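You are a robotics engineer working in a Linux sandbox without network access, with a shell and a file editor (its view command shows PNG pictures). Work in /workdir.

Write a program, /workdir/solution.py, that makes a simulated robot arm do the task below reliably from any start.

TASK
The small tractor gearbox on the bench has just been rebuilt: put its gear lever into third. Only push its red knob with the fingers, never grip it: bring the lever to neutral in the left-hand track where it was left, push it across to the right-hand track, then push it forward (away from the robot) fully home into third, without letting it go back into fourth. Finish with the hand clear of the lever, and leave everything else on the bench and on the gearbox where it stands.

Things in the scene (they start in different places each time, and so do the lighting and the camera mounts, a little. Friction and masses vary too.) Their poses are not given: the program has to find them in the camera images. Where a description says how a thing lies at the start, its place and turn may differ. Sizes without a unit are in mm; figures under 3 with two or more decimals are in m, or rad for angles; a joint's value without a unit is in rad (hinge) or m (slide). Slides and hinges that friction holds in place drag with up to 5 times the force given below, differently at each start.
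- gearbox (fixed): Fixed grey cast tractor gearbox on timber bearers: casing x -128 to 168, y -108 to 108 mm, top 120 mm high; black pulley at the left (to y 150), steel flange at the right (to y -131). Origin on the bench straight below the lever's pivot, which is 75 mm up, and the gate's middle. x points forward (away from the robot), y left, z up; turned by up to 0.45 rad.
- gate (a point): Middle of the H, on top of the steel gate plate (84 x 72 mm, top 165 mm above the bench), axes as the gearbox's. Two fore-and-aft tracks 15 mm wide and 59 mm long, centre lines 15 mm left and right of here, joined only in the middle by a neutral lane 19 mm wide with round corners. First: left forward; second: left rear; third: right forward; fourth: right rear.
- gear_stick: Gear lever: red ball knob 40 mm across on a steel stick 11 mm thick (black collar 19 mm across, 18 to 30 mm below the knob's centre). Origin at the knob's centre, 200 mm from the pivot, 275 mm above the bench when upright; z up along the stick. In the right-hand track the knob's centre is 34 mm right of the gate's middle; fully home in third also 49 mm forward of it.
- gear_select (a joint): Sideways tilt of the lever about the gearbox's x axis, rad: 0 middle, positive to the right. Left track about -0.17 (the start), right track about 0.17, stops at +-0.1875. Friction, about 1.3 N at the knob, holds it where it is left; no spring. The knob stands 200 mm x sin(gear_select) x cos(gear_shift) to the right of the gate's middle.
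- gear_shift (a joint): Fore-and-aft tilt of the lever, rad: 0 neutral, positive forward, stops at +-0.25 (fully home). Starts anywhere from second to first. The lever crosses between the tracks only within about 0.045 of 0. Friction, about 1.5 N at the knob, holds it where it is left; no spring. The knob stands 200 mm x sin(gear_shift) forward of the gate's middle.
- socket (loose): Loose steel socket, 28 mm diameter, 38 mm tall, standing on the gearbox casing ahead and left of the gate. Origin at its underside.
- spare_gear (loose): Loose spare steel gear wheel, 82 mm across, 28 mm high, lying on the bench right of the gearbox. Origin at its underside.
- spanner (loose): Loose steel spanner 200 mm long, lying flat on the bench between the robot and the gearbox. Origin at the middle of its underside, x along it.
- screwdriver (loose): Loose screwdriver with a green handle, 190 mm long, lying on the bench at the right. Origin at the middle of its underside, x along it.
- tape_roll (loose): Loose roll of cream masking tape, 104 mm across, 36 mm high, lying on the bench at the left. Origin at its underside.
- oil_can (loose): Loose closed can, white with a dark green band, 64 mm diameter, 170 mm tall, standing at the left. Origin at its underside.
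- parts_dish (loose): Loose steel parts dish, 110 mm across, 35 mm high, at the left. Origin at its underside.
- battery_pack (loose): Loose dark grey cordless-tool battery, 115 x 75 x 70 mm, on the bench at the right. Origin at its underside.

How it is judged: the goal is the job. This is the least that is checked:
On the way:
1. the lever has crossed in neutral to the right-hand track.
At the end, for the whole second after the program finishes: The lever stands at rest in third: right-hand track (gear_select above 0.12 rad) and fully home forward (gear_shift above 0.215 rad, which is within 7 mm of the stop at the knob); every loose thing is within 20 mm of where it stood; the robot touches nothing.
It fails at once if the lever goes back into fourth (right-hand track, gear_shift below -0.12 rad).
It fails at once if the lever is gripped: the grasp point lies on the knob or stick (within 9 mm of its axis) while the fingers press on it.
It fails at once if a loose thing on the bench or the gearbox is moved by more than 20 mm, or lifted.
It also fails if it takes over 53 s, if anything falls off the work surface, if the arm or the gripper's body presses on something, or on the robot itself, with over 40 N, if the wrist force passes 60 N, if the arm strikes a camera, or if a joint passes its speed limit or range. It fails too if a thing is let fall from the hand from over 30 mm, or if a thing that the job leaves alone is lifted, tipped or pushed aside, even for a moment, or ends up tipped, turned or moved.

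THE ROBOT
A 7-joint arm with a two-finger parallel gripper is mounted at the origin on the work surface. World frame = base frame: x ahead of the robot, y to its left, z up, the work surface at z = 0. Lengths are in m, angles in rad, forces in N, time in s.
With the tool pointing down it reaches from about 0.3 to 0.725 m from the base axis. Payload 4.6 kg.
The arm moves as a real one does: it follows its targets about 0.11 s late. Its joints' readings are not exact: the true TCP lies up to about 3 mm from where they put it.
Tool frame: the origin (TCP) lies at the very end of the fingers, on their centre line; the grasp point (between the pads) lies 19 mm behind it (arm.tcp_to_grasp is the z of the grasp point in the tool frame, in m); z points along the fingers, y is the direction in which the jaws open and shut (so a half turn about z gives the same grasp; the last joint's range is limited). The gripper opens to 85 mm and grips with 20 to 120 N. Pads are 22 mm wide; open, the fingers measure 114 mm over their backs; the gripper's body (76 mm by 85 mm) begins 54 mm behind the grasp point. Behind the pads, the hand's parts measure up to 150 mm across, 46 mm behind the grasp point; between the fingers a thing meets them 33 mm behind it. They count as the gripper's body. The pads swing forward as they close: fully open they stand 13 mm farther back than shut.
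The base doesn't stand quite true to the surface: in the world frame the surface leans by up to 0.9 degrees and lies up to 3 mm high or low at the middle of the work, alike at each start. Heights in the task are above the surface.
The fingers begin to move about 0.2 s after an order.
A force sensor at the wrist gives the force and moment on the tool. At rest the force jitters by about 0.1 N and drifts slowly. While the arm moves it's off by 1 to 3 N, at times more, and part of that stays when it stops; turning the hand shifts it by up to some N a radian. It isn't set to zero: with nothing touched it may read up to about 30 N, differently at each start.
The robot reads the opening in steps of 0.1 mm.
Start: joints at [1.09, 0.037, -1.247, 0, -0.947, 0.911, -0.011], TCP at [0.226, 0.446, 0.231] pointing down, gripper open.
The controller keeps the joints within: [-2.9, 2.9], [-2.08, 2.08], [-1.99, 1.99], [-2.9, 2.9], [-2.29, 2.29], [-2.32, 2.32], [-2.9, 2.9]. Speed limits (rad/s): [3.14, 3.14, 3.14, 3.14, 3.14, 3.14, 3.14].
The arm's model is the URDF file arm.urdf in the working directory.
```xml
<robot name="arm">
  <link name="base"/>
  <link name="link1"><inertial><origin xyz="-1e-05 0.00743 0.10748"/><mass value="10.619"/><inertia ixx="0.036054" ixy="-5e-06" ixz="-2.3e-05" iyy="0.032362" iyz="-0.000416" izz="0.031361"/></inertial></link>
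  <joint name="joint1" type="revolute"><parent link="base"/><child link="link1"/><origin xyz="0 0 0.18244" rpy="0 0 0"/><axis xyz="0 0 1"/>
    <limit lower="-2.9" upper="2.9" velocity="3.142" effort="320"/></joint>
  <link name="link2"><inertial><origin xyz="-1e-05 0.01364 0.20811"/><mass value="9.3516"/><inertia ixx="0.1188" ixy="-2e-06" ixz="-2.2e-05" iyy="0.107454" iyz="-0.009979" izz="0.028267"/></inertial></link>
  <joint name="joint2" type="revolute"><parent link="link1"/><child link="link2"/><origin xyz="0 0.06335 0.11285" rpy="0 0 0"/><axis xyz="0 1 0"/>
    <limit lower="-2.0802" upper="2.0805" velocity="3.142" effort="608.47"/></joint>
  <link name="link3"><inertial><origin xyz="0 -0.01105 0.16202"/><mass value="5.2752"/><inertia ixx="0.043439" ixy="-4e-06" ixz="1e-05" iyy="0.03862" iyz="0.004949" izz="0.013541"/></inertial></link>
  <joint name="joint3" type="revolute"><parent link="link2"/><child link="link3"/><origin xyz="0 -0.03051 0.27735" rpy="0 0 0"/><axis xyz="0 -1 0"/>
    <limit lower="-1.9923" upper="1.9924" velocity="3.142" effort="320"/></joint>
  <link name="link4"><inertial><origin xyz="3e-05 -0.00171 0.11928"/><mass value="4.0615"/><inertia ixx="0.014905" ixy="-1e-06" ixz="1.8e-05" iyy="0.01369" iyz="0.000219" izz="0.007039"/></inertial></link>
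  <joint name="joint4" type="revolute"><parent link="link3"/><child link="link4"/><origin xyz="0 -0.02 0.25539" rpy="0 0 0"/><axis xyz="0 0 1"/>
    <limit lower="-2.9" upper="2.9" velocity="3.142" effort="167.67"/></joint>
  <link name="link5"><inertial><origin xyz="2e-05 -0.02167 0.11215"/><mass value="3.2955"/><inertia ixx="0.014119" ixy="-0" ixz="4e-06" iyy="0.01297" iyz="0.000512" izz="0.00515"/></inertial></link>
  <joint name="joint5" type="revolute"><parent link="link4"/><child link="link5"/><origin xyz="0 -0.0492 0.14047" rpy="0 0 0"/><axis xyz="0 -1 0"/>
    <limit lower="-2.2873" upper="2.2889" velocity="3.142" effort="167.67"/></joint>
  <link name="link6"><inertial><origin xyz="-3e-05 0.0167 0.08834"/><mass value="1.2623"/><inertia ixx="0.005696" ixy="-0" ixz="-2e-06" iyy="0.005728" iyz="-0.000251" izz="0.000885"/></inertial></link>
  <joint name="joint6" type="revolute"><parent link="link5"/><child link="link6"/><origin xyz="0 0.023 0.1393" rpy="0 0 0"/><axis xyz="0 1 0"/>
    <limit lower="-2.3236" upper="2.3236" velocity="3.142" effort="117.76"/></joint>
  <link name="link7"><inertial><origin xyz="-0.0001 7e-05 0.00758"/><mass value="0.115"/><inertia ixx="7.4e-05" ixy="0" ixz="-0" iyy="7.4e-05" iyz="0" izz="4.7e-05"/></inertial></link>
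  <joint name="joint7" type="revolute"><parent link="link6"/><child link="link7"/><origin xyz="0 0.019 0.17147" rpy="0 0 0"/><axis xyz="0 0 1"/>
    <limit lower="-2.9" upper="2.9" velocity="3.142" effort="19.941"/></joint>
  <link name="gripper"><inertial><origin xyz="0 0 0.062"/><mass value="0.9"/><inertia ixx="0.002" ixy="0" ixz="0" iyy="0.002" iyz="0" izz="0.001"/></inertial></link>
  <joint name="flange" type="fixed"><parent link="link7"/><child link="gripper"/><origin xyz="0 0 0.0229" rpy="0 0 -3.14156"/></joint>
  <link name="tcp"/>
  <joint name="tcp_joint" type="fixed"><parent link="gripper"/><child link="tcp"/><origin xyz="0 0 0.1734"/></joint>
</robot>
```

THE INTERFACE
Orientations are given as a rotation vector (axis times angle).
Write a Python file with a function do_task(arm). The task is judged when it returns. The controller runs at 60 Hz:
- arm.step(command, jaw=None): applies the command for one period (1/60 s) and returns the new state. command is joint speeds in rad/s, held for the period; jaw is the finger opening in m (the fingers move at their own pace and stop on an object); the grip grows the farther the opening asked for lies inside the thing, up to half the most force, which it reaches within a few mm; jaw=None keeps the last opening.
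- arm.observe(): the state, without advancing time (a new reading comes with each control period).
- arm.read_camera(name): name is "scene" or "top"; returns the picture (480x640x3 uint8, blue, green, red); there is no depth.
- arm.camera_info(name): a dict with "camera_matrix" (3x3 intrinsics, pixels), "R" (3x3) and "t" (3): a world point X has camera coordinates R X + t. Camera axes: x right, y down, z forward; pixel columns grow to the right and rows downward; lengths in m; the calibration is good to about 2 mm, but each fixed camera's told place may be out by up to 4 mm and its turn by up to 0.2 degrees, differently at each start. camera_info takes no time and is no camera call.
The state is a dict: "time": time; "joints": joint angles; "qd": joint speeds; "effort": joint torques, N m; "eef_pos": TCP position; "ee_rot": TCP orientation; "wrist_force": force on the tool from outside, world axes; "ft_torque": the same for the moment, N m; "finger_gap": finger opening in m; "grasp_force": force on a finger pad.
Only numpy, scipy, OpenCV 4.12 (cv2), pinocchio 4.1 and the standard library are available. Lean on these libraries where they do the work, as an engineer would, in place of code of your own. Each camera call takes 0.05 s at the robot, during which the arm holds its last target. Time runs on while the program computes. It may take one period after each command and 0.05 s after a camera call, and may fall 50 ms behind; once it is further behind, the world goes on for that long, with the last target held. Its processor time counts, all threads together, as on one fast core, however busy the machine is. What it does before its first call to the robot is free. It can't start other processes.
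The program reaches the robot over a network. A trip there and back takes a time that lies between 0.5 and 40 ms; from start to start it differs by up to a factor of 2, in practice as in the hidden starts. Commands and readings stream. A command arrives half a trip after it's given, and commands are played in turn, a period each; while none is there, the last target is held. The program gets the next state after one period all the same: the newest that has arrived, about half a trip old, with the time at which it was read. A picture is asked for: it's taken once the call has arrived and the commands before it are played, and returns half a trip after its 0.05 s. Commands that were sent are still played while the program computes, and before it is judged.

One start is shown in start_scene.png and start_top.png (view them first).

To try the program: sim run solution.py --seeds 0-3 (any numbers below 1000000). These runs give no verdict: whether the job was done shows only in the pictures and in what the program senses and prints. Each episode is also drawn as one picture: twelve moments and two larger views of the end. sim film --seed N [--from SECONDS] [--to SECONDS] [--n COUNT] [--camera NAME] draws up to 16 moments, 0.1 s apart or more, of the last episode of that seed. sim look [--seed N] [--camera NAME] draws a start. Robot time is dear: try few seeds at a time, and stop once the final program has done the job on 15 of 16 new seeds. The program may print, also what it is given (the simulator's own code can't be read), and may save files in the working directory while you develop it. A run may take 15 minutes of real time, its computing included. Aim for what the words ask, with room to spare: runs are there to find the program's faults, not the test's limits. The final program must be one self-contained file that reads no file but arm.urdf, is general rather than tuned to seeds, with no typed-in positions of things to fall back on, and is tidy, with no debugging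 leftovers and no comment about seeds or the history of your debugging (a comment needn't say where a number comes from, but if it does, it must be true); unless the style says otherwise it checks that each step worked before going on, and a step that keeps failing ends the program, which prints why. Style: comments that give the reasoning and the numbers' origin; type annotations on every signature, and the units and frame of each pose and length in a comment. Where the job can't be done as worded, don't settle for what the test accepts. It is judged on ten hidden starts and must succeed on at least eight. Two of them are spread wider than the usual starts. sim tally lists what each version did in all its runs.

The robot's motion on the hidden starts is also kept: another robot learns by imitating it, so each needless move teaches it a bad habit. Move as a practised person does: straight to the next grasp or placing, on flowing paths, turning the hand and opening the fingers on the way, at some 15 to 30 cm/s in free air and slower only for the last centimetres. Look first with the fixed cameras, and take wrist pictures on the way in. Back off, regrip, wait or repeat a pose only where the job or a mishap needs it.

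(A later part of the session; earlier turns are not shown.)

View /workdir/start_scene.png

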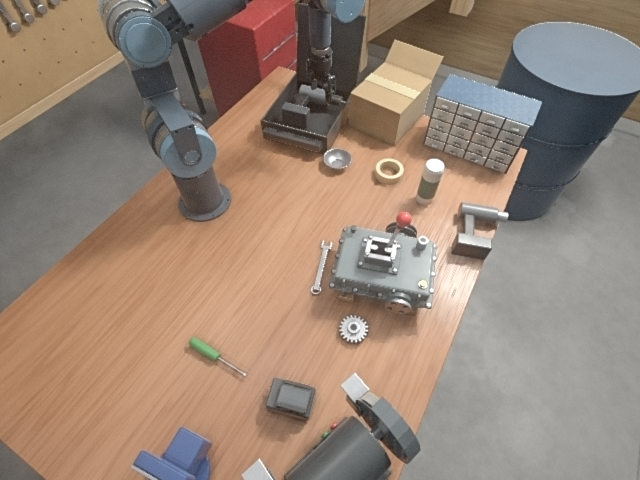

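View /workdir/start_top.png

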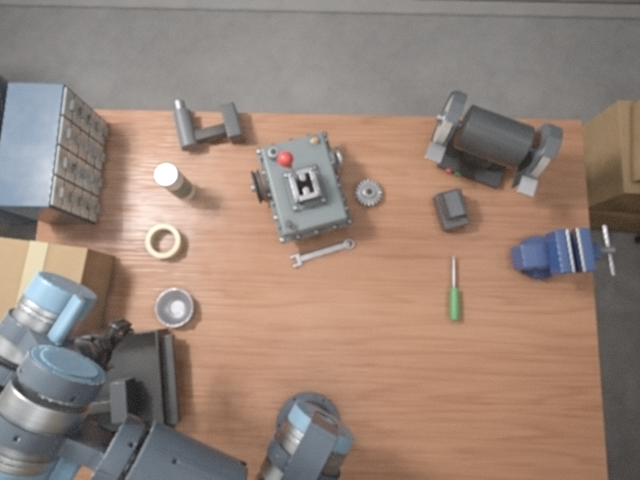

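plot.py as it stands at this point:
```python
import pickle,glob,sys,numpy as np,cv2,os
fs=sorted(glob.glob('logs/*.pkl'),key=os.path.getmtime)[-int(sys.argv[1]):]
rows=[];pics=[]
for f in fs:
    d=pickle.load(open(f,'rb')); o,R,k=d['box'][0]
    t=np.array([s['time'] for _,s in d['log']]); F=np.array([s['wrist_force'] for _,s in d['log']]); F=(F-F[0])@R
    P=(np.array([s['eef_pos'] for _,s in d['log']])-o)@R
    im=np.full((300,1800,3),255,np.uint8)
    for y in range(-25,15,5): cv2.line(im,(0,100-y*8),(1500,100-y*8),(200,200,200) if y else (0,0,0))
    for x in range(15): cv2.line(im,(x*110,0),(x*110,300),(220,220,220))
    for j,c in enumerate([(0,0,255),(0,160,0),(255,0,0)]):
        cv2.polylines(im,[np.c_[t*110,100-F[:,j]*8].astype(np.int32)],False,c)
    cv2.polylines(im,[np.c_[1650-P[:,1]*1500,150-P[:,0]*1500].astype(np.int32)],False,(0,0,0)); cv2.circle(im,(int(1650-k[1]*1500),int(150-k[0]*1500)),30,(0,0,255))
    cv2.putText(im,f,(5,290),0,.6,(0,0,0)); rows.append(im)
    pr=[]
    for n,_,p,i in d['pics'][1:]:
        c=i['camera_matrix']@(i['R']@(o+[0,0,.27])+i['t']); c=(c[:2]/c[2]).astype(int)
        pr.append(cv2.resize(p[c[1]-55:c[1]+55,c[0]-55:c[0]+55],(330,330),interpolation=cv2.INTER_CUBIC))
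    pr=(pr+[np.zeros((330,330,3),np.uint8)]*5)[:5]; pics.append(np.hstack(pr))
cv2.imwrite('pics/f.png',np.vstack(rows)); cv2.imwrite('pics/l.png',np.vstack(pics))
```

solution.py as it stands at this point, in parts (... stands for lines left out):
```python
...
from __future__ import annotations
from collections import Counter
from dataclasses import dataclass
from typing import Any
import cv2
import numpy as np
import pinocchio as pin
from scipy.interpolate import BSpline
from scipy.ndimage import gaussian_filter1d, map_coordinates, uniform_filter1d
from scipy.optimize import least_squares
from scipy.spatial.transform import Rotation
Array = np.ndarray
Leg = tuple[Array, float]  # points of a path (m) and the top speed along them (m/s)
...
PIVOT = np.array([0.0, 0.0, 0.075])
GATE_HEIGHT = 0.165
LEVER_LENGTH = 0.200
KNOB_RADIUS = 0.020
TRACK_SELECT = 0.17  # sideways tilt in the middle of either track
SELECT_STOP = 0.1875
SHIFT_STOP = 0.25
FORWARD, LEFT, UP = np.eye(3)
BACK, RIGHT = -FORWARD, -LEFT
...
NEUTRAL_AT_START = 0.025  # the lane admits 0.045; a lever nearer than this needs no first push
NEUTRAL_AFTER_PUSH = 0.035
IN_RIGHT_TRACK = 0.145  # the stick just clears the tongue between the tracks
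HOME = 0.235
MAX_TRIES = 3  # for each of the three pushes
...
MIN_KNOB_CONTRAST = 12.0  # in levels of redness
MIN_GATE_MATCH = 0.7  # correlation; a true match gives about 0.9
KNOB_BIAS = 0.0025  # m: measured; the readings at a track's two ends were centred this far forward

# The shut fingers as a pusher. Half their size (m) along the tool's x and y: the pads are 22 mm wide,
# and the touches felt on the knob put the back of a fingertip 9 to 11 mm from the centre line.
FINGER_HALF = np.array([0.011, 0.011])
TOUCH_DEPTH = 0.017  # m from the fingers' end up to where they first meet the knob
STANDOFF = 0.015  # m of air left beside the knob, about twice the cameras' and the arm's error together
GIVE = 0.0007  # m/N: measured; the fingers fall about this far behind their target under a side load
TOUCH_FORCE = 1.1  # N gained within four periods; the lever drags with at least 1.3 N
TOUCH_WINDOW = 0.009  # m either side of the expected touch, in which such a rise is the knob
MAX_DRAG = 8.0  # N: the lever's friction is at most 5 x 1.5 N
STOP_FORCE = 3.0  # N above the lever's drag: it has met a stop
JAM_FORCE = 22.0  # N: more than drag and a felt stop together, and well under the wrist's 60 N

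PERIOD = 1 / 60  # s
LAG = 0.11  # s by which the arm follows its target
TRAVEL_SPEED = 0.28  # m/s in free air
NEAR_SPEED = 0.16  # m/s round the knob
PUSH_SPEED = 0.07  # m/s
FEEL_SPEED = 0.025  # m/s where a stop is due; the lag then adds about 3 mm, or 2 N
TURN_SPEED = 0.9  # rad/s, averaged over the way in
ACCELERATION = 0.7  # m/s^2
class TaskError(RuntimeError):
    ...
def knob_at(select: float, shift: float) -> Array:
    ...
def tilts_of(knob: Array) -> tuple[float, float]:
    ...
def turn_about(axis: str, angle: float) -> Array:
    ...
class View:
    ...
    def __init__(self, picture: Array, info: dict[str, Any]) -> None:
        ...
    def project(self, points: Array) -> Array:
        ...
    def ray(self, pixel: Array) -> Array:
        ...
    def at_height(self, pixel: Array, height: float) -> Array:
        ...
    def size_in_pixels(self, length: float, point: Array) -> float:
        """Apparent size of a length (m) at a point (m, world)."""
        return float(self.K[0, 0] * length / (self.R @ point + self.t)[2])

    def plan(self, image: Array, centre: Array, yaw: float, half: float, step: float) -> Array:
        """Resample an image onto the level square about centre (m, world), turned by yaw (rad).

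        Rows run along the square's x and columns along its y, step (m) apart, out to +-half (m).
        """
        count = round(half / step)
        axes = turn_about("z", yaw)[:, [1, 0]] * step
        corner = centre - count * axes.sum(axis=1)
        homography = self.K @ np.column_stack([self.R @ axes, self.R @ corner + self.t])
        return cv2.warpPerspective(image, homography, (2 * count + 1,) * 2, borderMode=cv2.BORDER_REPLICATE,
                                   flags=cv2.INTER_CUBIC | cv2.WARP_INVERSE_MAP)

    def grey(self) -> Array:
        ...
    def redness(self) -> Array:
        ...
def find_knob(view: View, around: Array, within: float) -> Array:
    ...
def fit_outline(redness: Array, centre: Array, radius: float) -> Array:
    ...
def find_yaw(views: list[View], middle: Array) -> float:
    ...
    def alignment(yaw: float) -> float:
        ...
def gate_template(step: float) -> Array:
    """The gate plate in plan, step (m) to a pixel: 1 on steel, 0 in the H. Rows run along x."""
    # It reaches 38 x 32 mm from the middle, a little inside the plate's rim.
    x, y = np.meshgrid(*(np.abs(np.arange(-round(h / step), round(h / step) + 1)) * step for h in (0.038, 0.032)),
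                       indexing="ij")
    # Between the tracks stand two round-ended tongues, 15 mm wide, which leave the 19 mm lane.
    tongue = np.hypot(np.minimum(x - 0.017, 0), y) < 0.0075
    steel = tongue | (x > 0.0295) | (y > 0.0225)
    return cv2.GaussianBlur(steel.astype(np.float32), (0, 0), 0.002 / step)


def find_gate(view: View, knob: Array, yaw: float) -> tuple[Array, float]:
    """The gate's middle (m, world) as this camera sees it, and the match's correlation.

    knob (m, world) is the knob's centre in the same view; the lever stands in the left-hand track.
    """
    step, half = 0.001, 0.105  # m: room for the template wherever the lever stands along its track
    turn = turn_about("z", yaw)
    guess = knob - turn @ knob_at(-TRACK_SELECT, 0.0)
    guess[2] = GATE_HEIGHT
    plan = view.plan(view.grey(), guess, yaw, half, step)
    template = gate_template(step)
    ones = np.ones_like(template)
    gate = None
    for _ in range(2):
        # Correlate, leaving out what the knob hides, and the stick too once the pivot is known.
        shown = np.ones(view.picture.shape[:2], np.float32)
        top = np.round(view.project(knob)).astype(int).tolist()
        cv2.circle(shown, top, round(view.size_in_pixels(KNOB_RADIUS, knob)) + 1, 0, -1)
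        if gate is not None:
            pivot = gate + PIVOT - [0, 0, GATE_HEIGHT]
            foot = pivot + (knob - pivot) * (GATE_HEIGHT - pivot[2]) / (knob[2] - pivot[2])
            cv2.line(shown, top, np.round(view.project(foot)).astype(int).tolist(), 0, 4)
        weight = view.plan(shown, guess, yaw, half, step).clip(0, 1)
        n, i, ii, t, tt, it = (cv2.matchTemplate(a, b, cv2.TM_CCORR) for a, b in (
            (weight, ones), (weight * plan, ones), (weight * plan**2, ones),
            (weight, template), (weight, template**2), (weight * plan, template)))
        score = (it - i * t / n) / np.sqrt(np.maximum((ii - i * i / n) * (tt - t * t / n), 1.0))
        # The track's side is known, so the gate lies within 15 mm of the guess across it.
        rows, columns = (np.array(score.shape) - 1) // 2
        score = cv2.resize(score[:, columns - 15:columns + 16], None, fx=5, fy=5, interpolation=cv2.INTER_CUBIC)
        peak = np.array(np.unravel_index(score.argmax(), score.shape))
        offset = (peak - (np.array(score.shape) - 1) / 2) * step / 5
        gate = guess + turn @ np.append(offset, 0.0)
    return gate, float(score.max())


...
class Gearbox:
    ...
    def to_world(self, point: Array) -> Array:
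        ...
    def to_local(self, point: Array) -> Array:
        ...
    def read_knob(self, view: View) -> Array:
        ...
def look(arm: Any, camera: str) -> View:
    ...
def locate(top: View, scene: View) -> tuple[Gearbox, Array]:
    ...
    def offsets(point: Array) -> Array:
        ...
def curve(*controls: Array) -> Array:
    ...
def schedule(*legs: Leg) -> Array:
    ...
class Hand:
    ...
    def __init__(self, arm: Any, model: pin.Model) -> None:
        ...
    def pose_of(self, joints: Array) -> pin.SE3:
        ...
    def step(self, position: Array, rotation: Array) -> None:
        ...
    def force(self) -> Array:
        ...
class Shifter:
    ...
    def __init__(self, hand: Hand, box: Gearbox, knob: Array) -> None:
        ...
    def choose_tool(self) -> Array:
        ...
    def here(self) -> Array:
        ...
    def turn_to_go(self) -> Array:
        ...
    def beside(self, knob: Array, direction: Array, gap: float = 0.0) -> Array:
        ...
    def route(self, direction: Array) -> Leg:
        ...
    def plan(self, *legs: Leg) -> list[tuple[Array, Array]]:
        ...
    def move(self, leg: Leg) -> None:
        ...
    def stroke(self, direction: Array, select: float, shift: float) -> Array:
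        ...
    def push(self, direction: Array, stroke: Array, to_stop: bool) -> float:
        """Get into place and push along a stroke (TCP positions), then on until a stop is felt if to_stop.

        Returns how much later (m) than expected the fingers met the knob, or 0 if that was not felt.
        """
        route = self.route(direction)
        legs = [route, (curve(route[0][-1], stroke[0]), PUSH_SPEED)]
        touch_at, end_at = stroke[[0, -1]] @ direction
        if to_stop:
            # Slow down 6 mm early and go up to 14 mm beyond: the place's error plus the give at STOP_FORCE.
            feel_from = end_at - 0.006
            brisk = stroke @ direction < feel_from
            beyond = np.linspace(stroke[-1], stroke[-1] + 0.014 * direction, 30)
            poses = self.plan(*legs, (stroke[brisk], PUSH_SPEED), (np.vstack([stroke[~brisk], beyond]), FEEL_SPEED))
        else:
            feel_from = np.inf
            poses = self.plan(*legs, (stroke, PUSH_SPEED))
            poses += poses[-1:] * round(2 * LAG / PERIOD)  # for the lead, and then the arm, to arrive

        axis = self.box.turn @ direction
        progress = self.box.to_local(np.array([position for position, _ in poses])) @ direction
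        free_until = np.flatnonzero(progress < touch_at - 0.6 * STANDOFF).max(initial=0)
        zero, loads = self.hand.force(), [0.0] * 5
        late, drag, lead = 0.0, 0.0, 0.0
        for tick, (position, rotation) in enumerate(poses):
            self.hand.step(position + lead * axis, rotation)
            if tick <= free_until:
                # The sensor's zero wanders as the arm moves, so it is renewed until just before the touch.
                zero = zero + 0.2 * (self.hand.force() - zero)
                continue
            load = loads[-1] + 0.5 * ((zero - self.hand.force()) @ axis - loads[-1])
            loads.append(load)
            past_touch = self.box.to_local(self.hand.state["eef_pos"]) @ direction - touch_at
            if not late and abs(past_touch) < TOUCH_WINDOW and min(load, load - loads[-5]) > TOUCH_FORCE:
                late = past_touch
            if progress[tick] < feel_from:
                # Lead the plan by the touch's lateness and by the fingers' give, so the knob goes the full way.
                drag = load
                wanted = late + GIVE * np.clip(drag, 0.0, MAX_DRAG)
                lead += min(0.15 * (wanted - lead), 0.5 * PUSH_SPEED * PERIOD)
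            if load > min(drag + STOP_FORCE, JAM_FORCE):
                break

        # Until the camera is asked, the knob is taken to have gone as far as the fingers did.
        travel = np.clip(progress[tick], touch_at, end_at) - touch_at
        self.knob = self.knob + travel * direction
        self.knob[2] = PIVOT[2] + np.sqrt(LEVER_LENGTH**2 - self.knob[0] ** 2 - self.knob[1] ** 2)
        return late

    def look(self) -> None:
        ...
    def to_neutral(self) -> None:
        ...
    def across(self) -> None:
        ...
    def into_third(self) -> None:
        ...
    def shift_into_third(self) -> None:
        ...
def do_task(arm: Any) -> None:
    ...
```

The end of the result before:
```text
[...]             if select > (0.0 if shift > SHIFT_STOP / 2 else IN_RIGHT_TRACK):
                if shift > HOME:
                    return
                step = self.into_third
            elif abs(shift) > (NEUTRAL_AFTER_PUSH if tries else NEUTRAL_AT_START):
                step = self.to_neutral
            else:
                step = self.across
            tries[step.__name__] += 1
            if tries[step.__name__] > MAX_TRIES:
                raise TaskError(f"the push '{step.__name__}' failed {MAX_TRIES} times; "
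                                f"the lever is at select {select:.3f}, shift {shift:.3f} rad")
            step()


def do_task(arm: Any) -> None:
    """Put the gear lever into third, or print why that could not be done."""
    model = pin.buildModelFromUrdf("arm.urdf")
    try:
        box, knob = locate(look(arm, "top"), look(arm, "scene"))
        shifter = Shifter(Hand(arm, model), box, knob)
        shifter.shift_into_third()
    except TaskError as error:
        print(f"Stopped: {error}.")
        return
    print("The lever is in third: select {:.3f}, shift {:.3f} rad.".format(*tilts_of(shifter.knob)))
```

```bash
cd /workdir; python3 - <<'E'
s=open('solution.py').read()
def rep(a,b):
    global s
    assert s.count(a)==1,a
    s=s.replace(a,b)
rep('''            if progress[tick] < feel_from:
                # Lead''','''            # The drag is known only once the fingers are 6 mm past the touch, however near the stop is.
            if progress[tick] < feel_from or past_touch < late + 0.006:
                # Lead''')
rep("        rows, columns = (np.array(score.shape) - 1) // 2\n","        middle = score.shape[1] // 2\n")
rep("columns - 15:columns + 16","middle - 15:middle + 16")
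rep("Rows run along the square's x and columns along its y,","The row number follows the square's x and the column its y,")
rep("in the H. Rows run along x.","in the H; laid out as View.plan.")
rep("# m of air left beside the knob, about twice the cameras' and the arm's error together","# m of air left beside the knob, about twice the largest error felt in its place")
rep("STOP_FORCE = 3.0","STOP_FORCE = 3.0")
rep("the lever drags with at least 1.3 N","the lever's lightest drag is about 1.3 N")
open('solution.py','w').write(s)
E
cat solution.py wrap.txt > dev.py; cat >> dev.py <<'E'
_st=Shifter.stroke; _n=Counter()
def _stroke(s,d,sel,sh):
    k='n' if sh==0 else 'a' if d[1] else 't'; _n[k]+=1
    if _n[k]==1:
        if k=='n': sh=0.07*d[0]
        if k=='a': sel=0.0
        if k=='t': sh=0.11
    return _st(s,d,sel,sh)
Shifter.stroke=_stroke
E
sim run dev.py --seeds 9,10 | grep -v drawn; python3 plot.py 2
```

```text
seed 9: ran (19.25 s, 0.05 s of it while the program computed)
  peaks (forces smoothed over 0.04 s; joint_speed as a share of its limit): {'wrist_N': 12.74, 'joint_speed': 0.19}
  printed:
    start [516.2 -20.8   1.6] [ 40.   32.6 267.7] yaw 0.24 lean 0.00
       late 4.5
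    look t=5.0 [-13.3  33.9 271.7]
       late 4.4
    look t=7.7 [  1.1  33.7 272.1]
       late 3.5
    look t=10.4 [  1.8 -16.6 274.3]
       late 4.8
    look t=13.2 [  1.9 -39.2 271.1]
       late -0.1
    look t=15.6 [ 36.5 -38.1 267.9]
       late -1.0
    look t=17.9 [ 51.6 -37.3 264.6]
    The lever is in third: select 0.194, shift 0.261 rad.
    log 516_-20
seed 10: ran (19.15 s, 0.05 s of it while the program computed)
  peaks (forces smoothed over 0.04 s; joint_speed as a share of its limit): {'wrist_N': 10.42, 'joint_speed': 0.2}
  printed:
    start [587.4 -77.3   0.1] [-35.8  34.6 269.2] yaw -0.32 lean 0.00
       late 1.5
    look t=4.8 [ 15.1  34.4 271.4]
       late 1.7
    look t=7.4 [  1.1  34.9 271.9]
       late 1.8
    look t=10.2 [  1.6 -13.8 274.5]
       late 4.2
    look t=13.1 [  1.7 -38.8 271.2]
       late 2.9
    look t=15.4 [ 36.7 -38.2 267.8]
       late 0.5
    look t=17.8 [ 51.4 -37.8 264.6]
    The lever is in third: select 0.197, shift 0.260 rad.
    log 587_-77
2 run
```

```bash
cd /workdir; sim run solution.py --seeds 100-107 | grep -v printed; sim run solution.py --seeds 108-115 | grep -v printed
```

```text
seed 100: ran (11.28 s, 0.05 s of it while the program computed)
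  peaks (forces smoothed over 0.04 s; joint_speed as a share of its limit): {'wrist_N': 13.78, 'joint_speed': 0.27}
    The lever is in third: select 0.194, shift 0.262 rad.
seed 101: ran (11.58 s, 0.05 s of it while the program computed)
  peaks (forces smoothed over 0.04 s; joint_speed as a share of its limit): {'wrist_N': 9.22, 'joint_speed': 0.2}
    The lever is in third: select 0.199, shift 0.251 rad.
seed 102: ran (8.72 s, 0.05 s of it while the program computed)
  peaks (forces smoothed over 0.04 s; joint_speed as a share of its limit): {'wrist_N': 14.93, 'joint_speed': 0.21}
    The lever is in third: select 0.207, shift 0.263 rad.
seed 103: ran (11.33 s, 0.05 s of it while the program computed)
  peaks (forces smoothed over 0.04 s; joint_speed as a share of its limit): {'wrist_N': 11.36, 'joint_speed': 0.22}
    The lever is in third: select 0.198, shift 0.268 rad.
seed 104: ran (11.62 s, 0.05 s of it while the program computed)
  peaks (forces smoothed over 0.04 s; joint_speed as a share of its limit): {'wrist_N': 12.05, 'joint_speed': 0.29}
    The lever is in third: select 0.198, shift 0.254 rad.
seed 105: ran (10.62 s, 0.05 s of it while the program computed)
  peaks (forces smoothed over 0.04 s; joint_speed as a share of its limit): {'wrist_N': 8.63, 'joint_speed': 0.21}
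    The lever is in third: select 0.174, shift 0.261 rad.
seed 106: ran (11.4 s, 0.05 s of it while the program computed)
  peaks (forces smoothed over 0.04 s; joint_speed as a share of its limit): {'wrist_N': 11.38, 'joint_speed': 0.19}
    The lever is in third: select 0.203, shift 0.269 rad.
seed 107: ran (11.2 s, 0.05 s of it while the program computed)
  peaks (forces smoothed over 0.04 s; joint_speed as a share of its limit): {'wrist_N': 10.65, 'joint_speed': 0.22}
    The lever is in third: select 0.200, shift 0.256 rad.
seed 100 drawn, picture: /workdir/pics/film_37_100.png
seed 101 drawn, picture: /workdir/pics/film_37_101.png
seed 102 drawn, picture: /workdir/pics/film_37_102.png
seed 103 drawn, picture: /workdir/pics/film_37_103.png
seed 104 drawn, picture: /workdir/pics/film_37_104.png
seed 105 drawn, picture: /workdir/pics/film_37_105.png
seed 106 drawn, picture: /workdir/pics/film_37_106.png
seed 107 drawn, picture: /workdir/pics/film_37_107.png
8 run
seed 108: ran (11.28 s, 0.05 s of it while the program computed)
  peaks (forces smoothed over 0.04 s; joint_speed as a share of its limit): {'wrist_N': 12.49, 'joint_speed': 0.2}
    The lever is in third: select 0.203, shift 0.264 rad.
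seed 109: ran (10.85 s, 0.05 s of it while the program computed)
  peaks (forces smoothed over 0.04 s; joint_speed as a share of its limit): {'wrist_N': 12.7, 'joint_speed': 0.19}
    The lever is in third: select 0.202, shift 0.267 rad.
seed 110: ran (11.47 s, 0.05 s of it while the program computed)
  peaks (forces smoothed over 0.04 s; joint_speed as a share of its limit): {'wrist_N': 14.51, 'joint_speed': 0.19}
    The lever is in third: select 0.197, shift 0.259 rad.
seed 111: ran (11.68 s, 0.05 s of it while the program computed)
  peaks (forces smoothed over 0.04 s; joint_speed as a share of its limit): {'wrist_N': 13.39, 'joint_speed': 0.23}
    The lever is in third: select 0.204, shift 0.266 rad.
seed 112: ran (8.72 s, 0.05 s of it while the program computed)
  peaks (forces smoothed over 0.04 s; joint_speed as a share of its limit): {'wrist_N': 14.16, 'joint_speed': 0.27}
    The lever is in third: select 0.191, shift 0.266 rad.
seed 113: ran (11.6 s, 0.05 s of it while the program computed)
  peaks (forces smoothed over 0.04 s; joint_speed as a share of its limit): {'wrist_N': 8.4, 'joint_speed': 0.2}
    The lever is in third: select 0.196, shift 0.255 rad.
seed 114: ran (11.08 s, 0.05 s of it while the program computed)
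  peaks (forces smoothed over 0.04 s; joint_speed as a share of its limit): {'wrist_N': 13.38, 'joint_speed': 0.21}
    The lever is in third: select 0.205, shift 0.266 rad.
seed 115: ran (11.15 s, 0.05 s of it while the program computed)
  peaks (forces smoothed over 0.04 s; joint_speed as a share of its limit): {'wrist_N': 12.77, 'joint_speed': 0.22}
    The lever is in third: select 0.207, shift 0.268 rad.
seed 108 drawn, picture: /workdir/pics/film_45_108.png
seed 109 drawn, picture: /workdir/pics/film_45_109.png
seed 110 drawn, picture: /workdir/pics/film_45_110.png
seed 111 drawn, picture: /workdir/pics/film_45_111.png
seed 112 drawn, picture: /workdir/pics/film_45_112.png
seed 113 drawn, picture: /workdir/pics/film_45_113.png
seed 114 drawn, picture: /workdir/pics/film_45_114.png
seed 115 drawn, picture: /workdir/pics/film_45_115.png
8 run
```

```bash
cd /workdir; python3 - <<'E'
import cv2,glob,numpy as np
fs=sorted(glob.glob('pics/film_*_1[01][0-9].png'),key=lambda f:f[-7:]); A=[];B=[]
for f in fs:
    im=cv2.imread(f); e=im[675:,600:]
    c=cv2.resize(e[120:320,230:450],(440,400),interpolation=cv2.INTER_CUBIC); cv2.putText(c,f[-7:-4],(5,25),0,.8,(0,255,255),2); A.append(c)
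    d=cv2.absdiff(im[:225,:300],im[450:675,900:1200]); B.append(cv2.resize((d.astype(int)*3).clip(0,255).astype(np.uint8),(450,338)))
for n,T in(('e',A),('d',B)): cv2.imwrite(f'pics/{n}.png',np.vstack([np.hstack(T[i:i+4]) for i in range(0,16,4)]))
E
sim tally; awk 'length>120' solution.py
```

View /workdir/pics/e.png

View /workdir/pics/d.png

```text
version 1, probe.py: 8 runs, on seeds 0-7; peak wrist force 0 N, highest fall 0 mm, largest shift of a thing to be left alone 0 mm
version 2, dev.py: 4 runs, on seeds 0-3; peak wrist force 14 N, highest fall 0 mm, largest shift of a thing to be left alone 0 mm
version 3, exp.py: 3 runs, on seeds 1-3; peak wrist force 14 N, highest fall 0 mm, largest shift of a thing to be left alone 0 mm
version 4, dev.py: 6 runs, on seeds 4-9; peak wrist force 15 N, highest fall 0 mm, largest shift of a thing to be left alone 0 mm
version 5, dev.py: 6 runs, on seeds 4,9-13; peak wrist force 14 N, highest fall 0 mm, largest shift of a thing to be left alone 0 mm
version 6, dev.py: 2 runs, on seeds 9-10; peak wrist force 13 N, highest fall 0 mm, largest shift of a thing to be left alone 0 mm
version 7, solution.py as it stands: 16 runs, on seeds 100-115; peak wrist force 15 N, highest fall 0 mm, largest shift of a thing to be left alone 0 mm
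```

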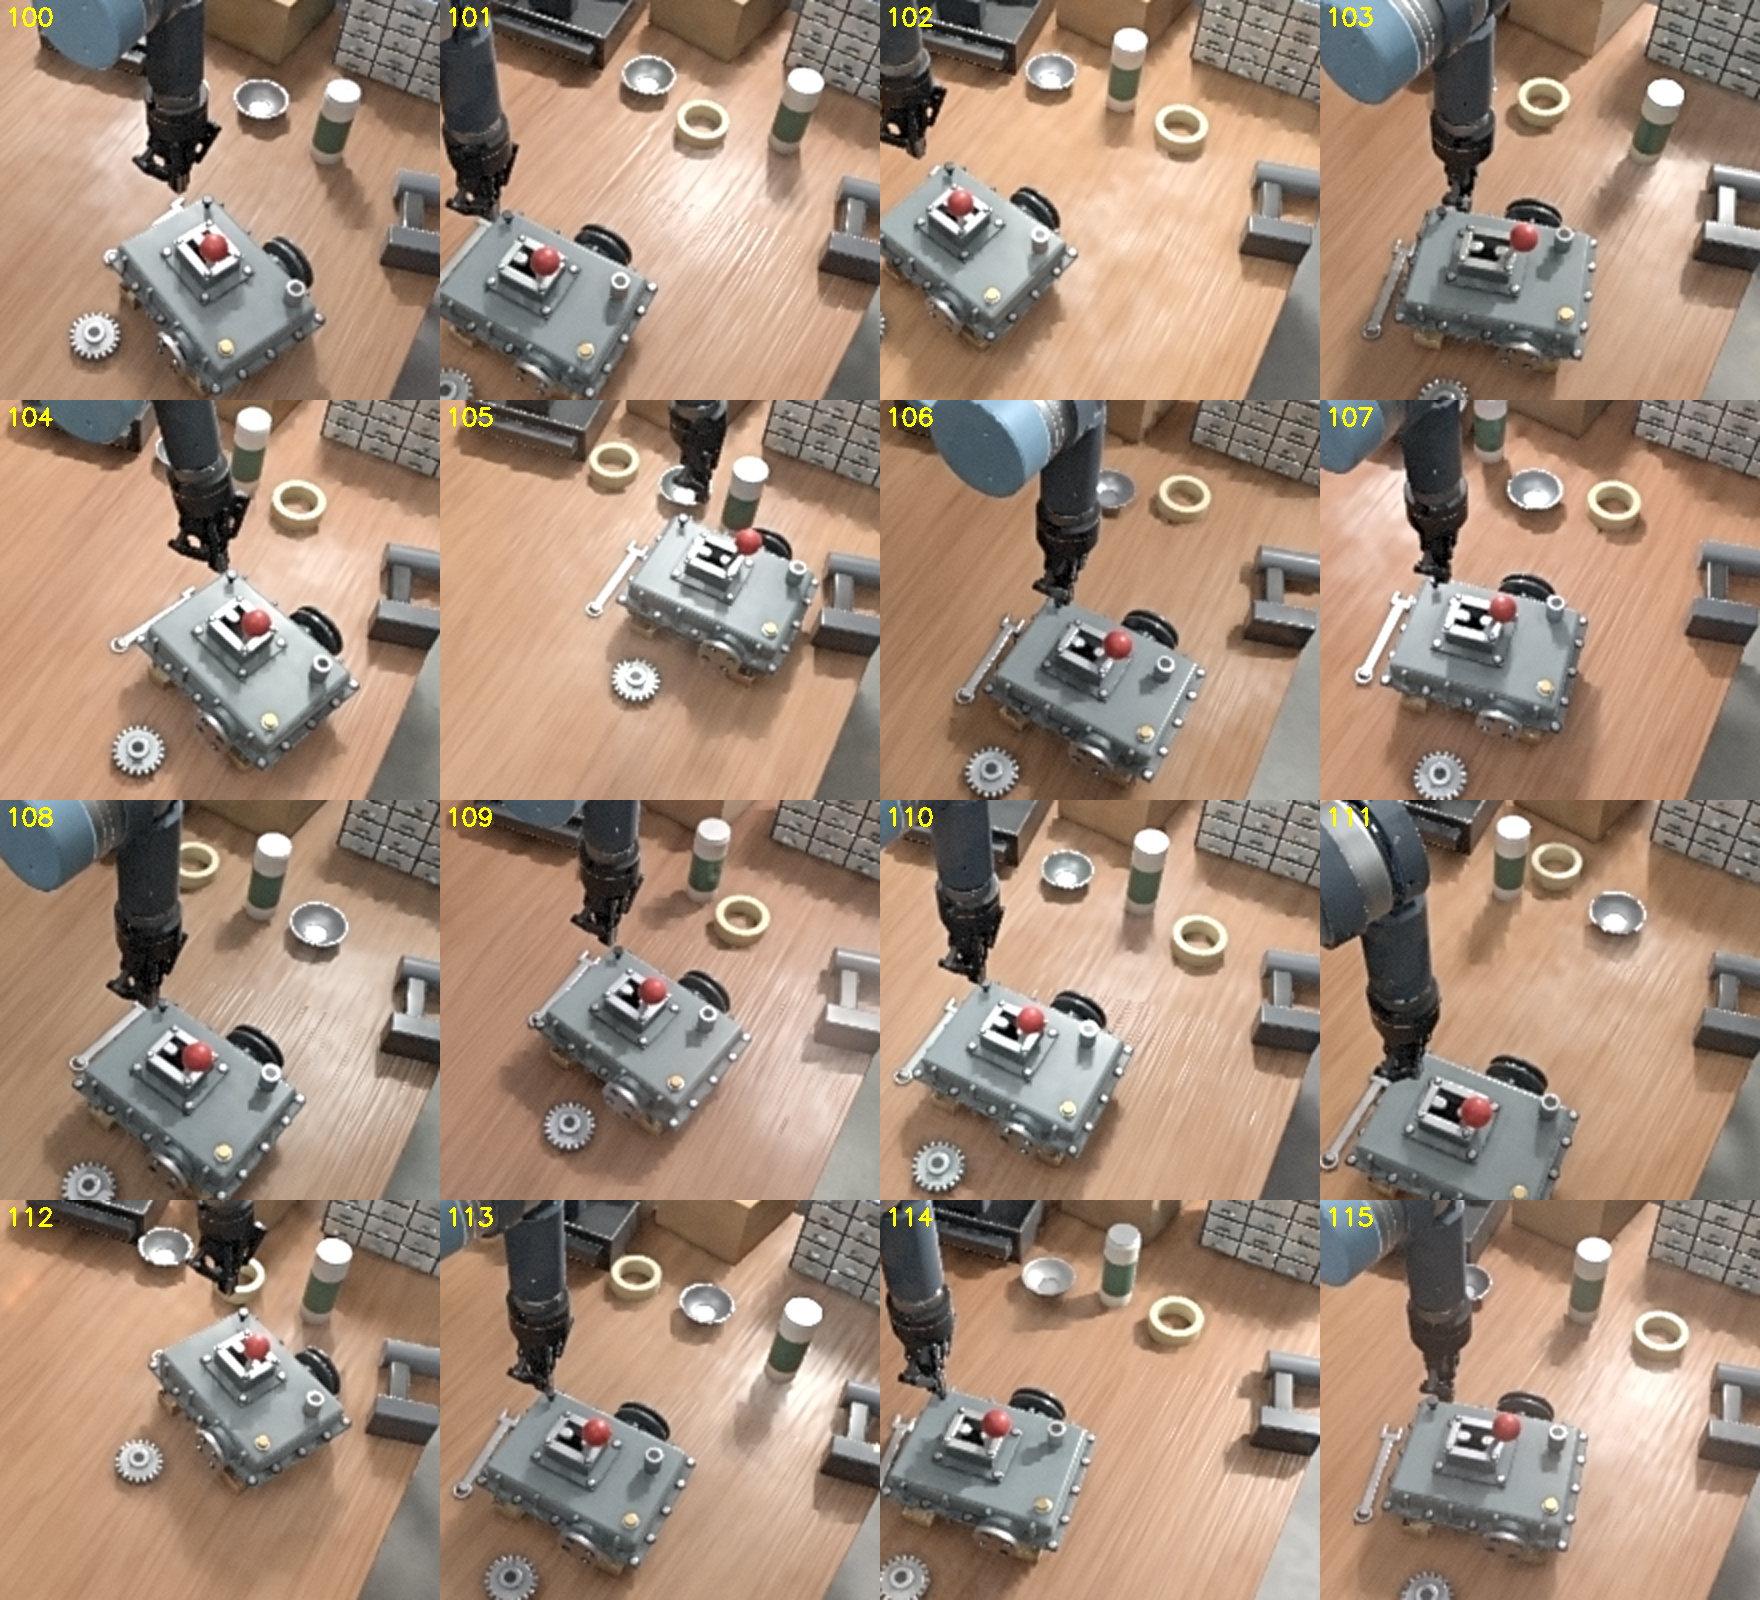

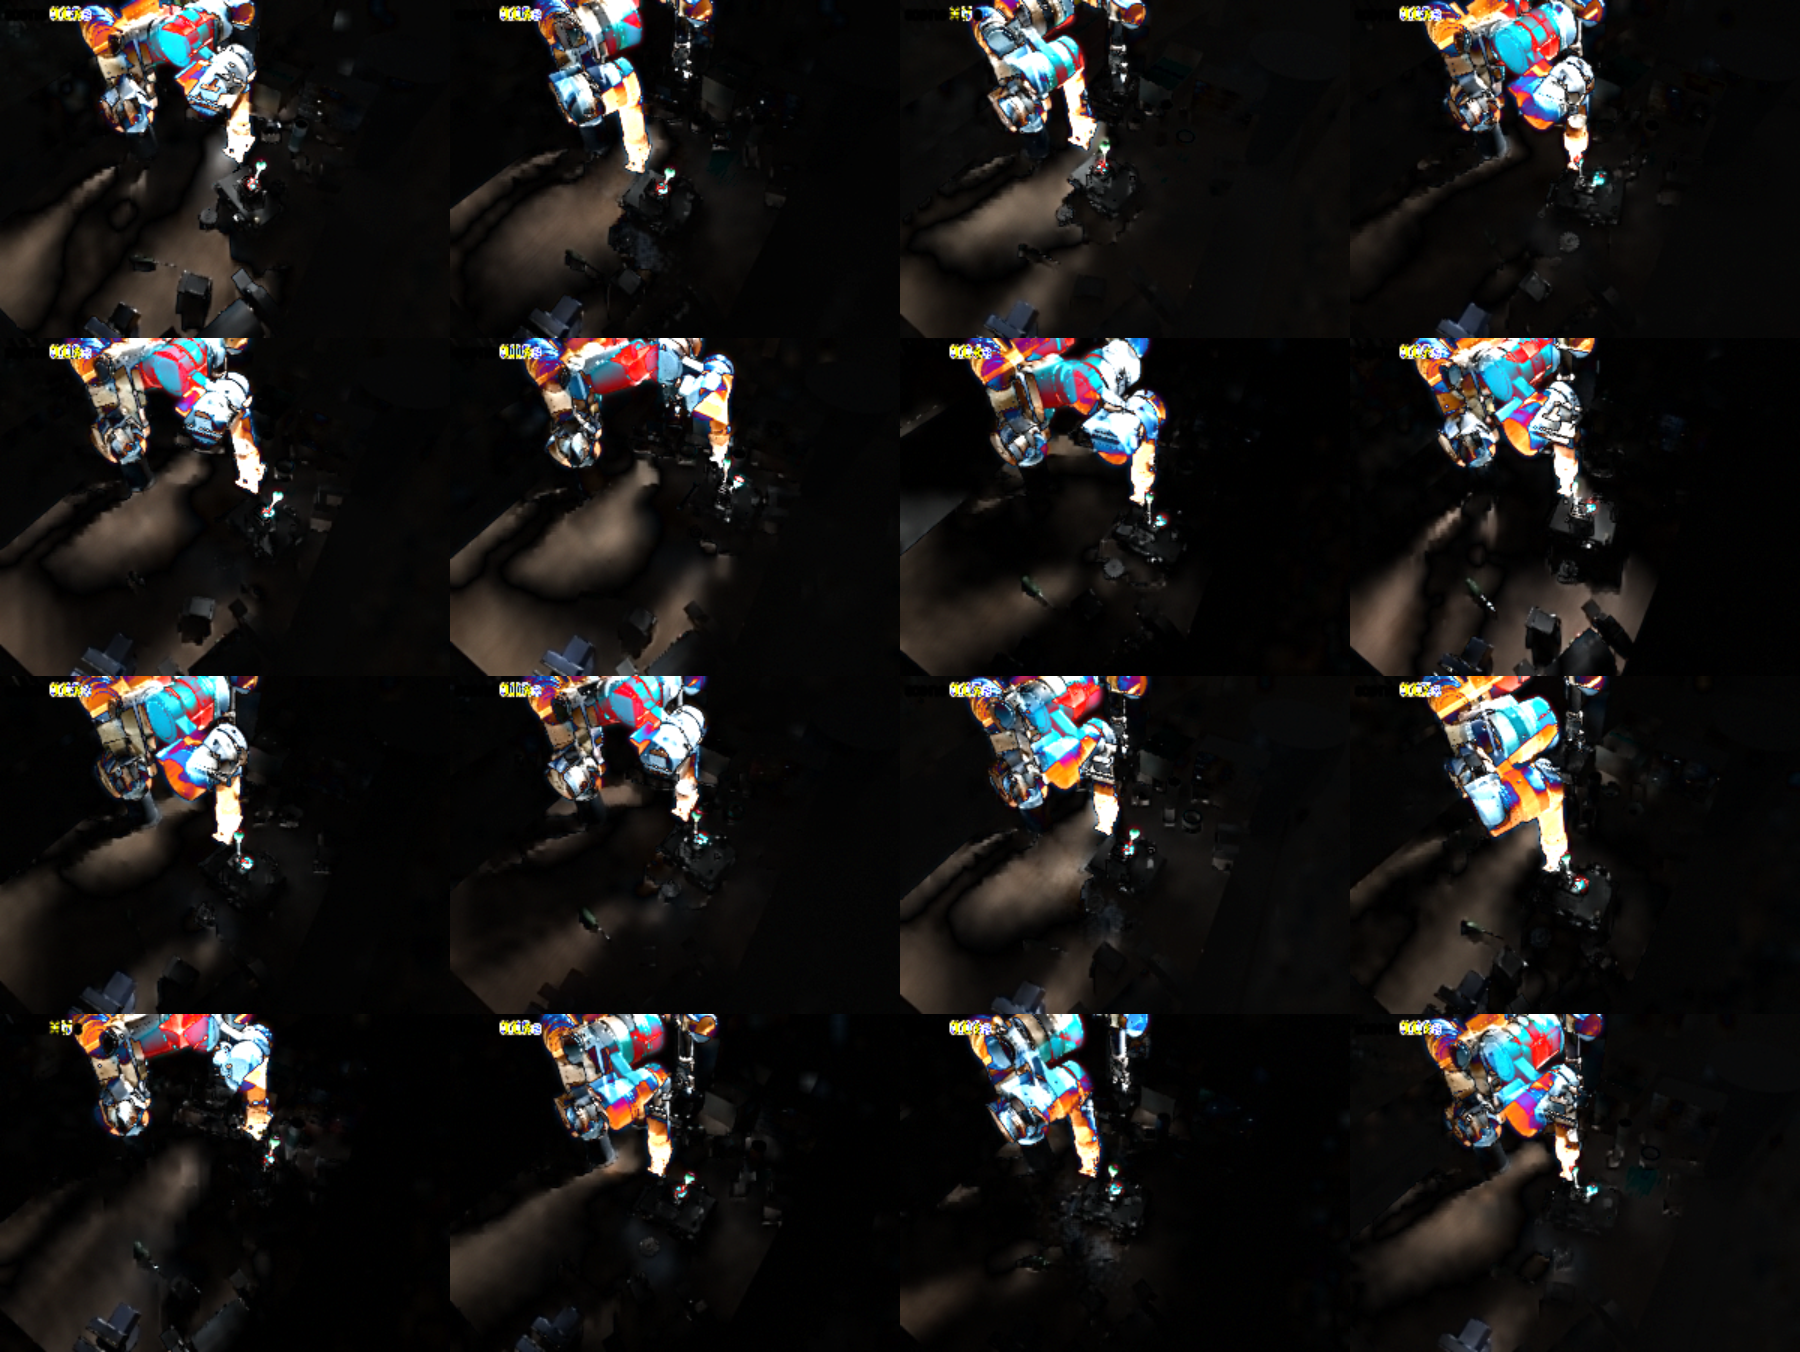

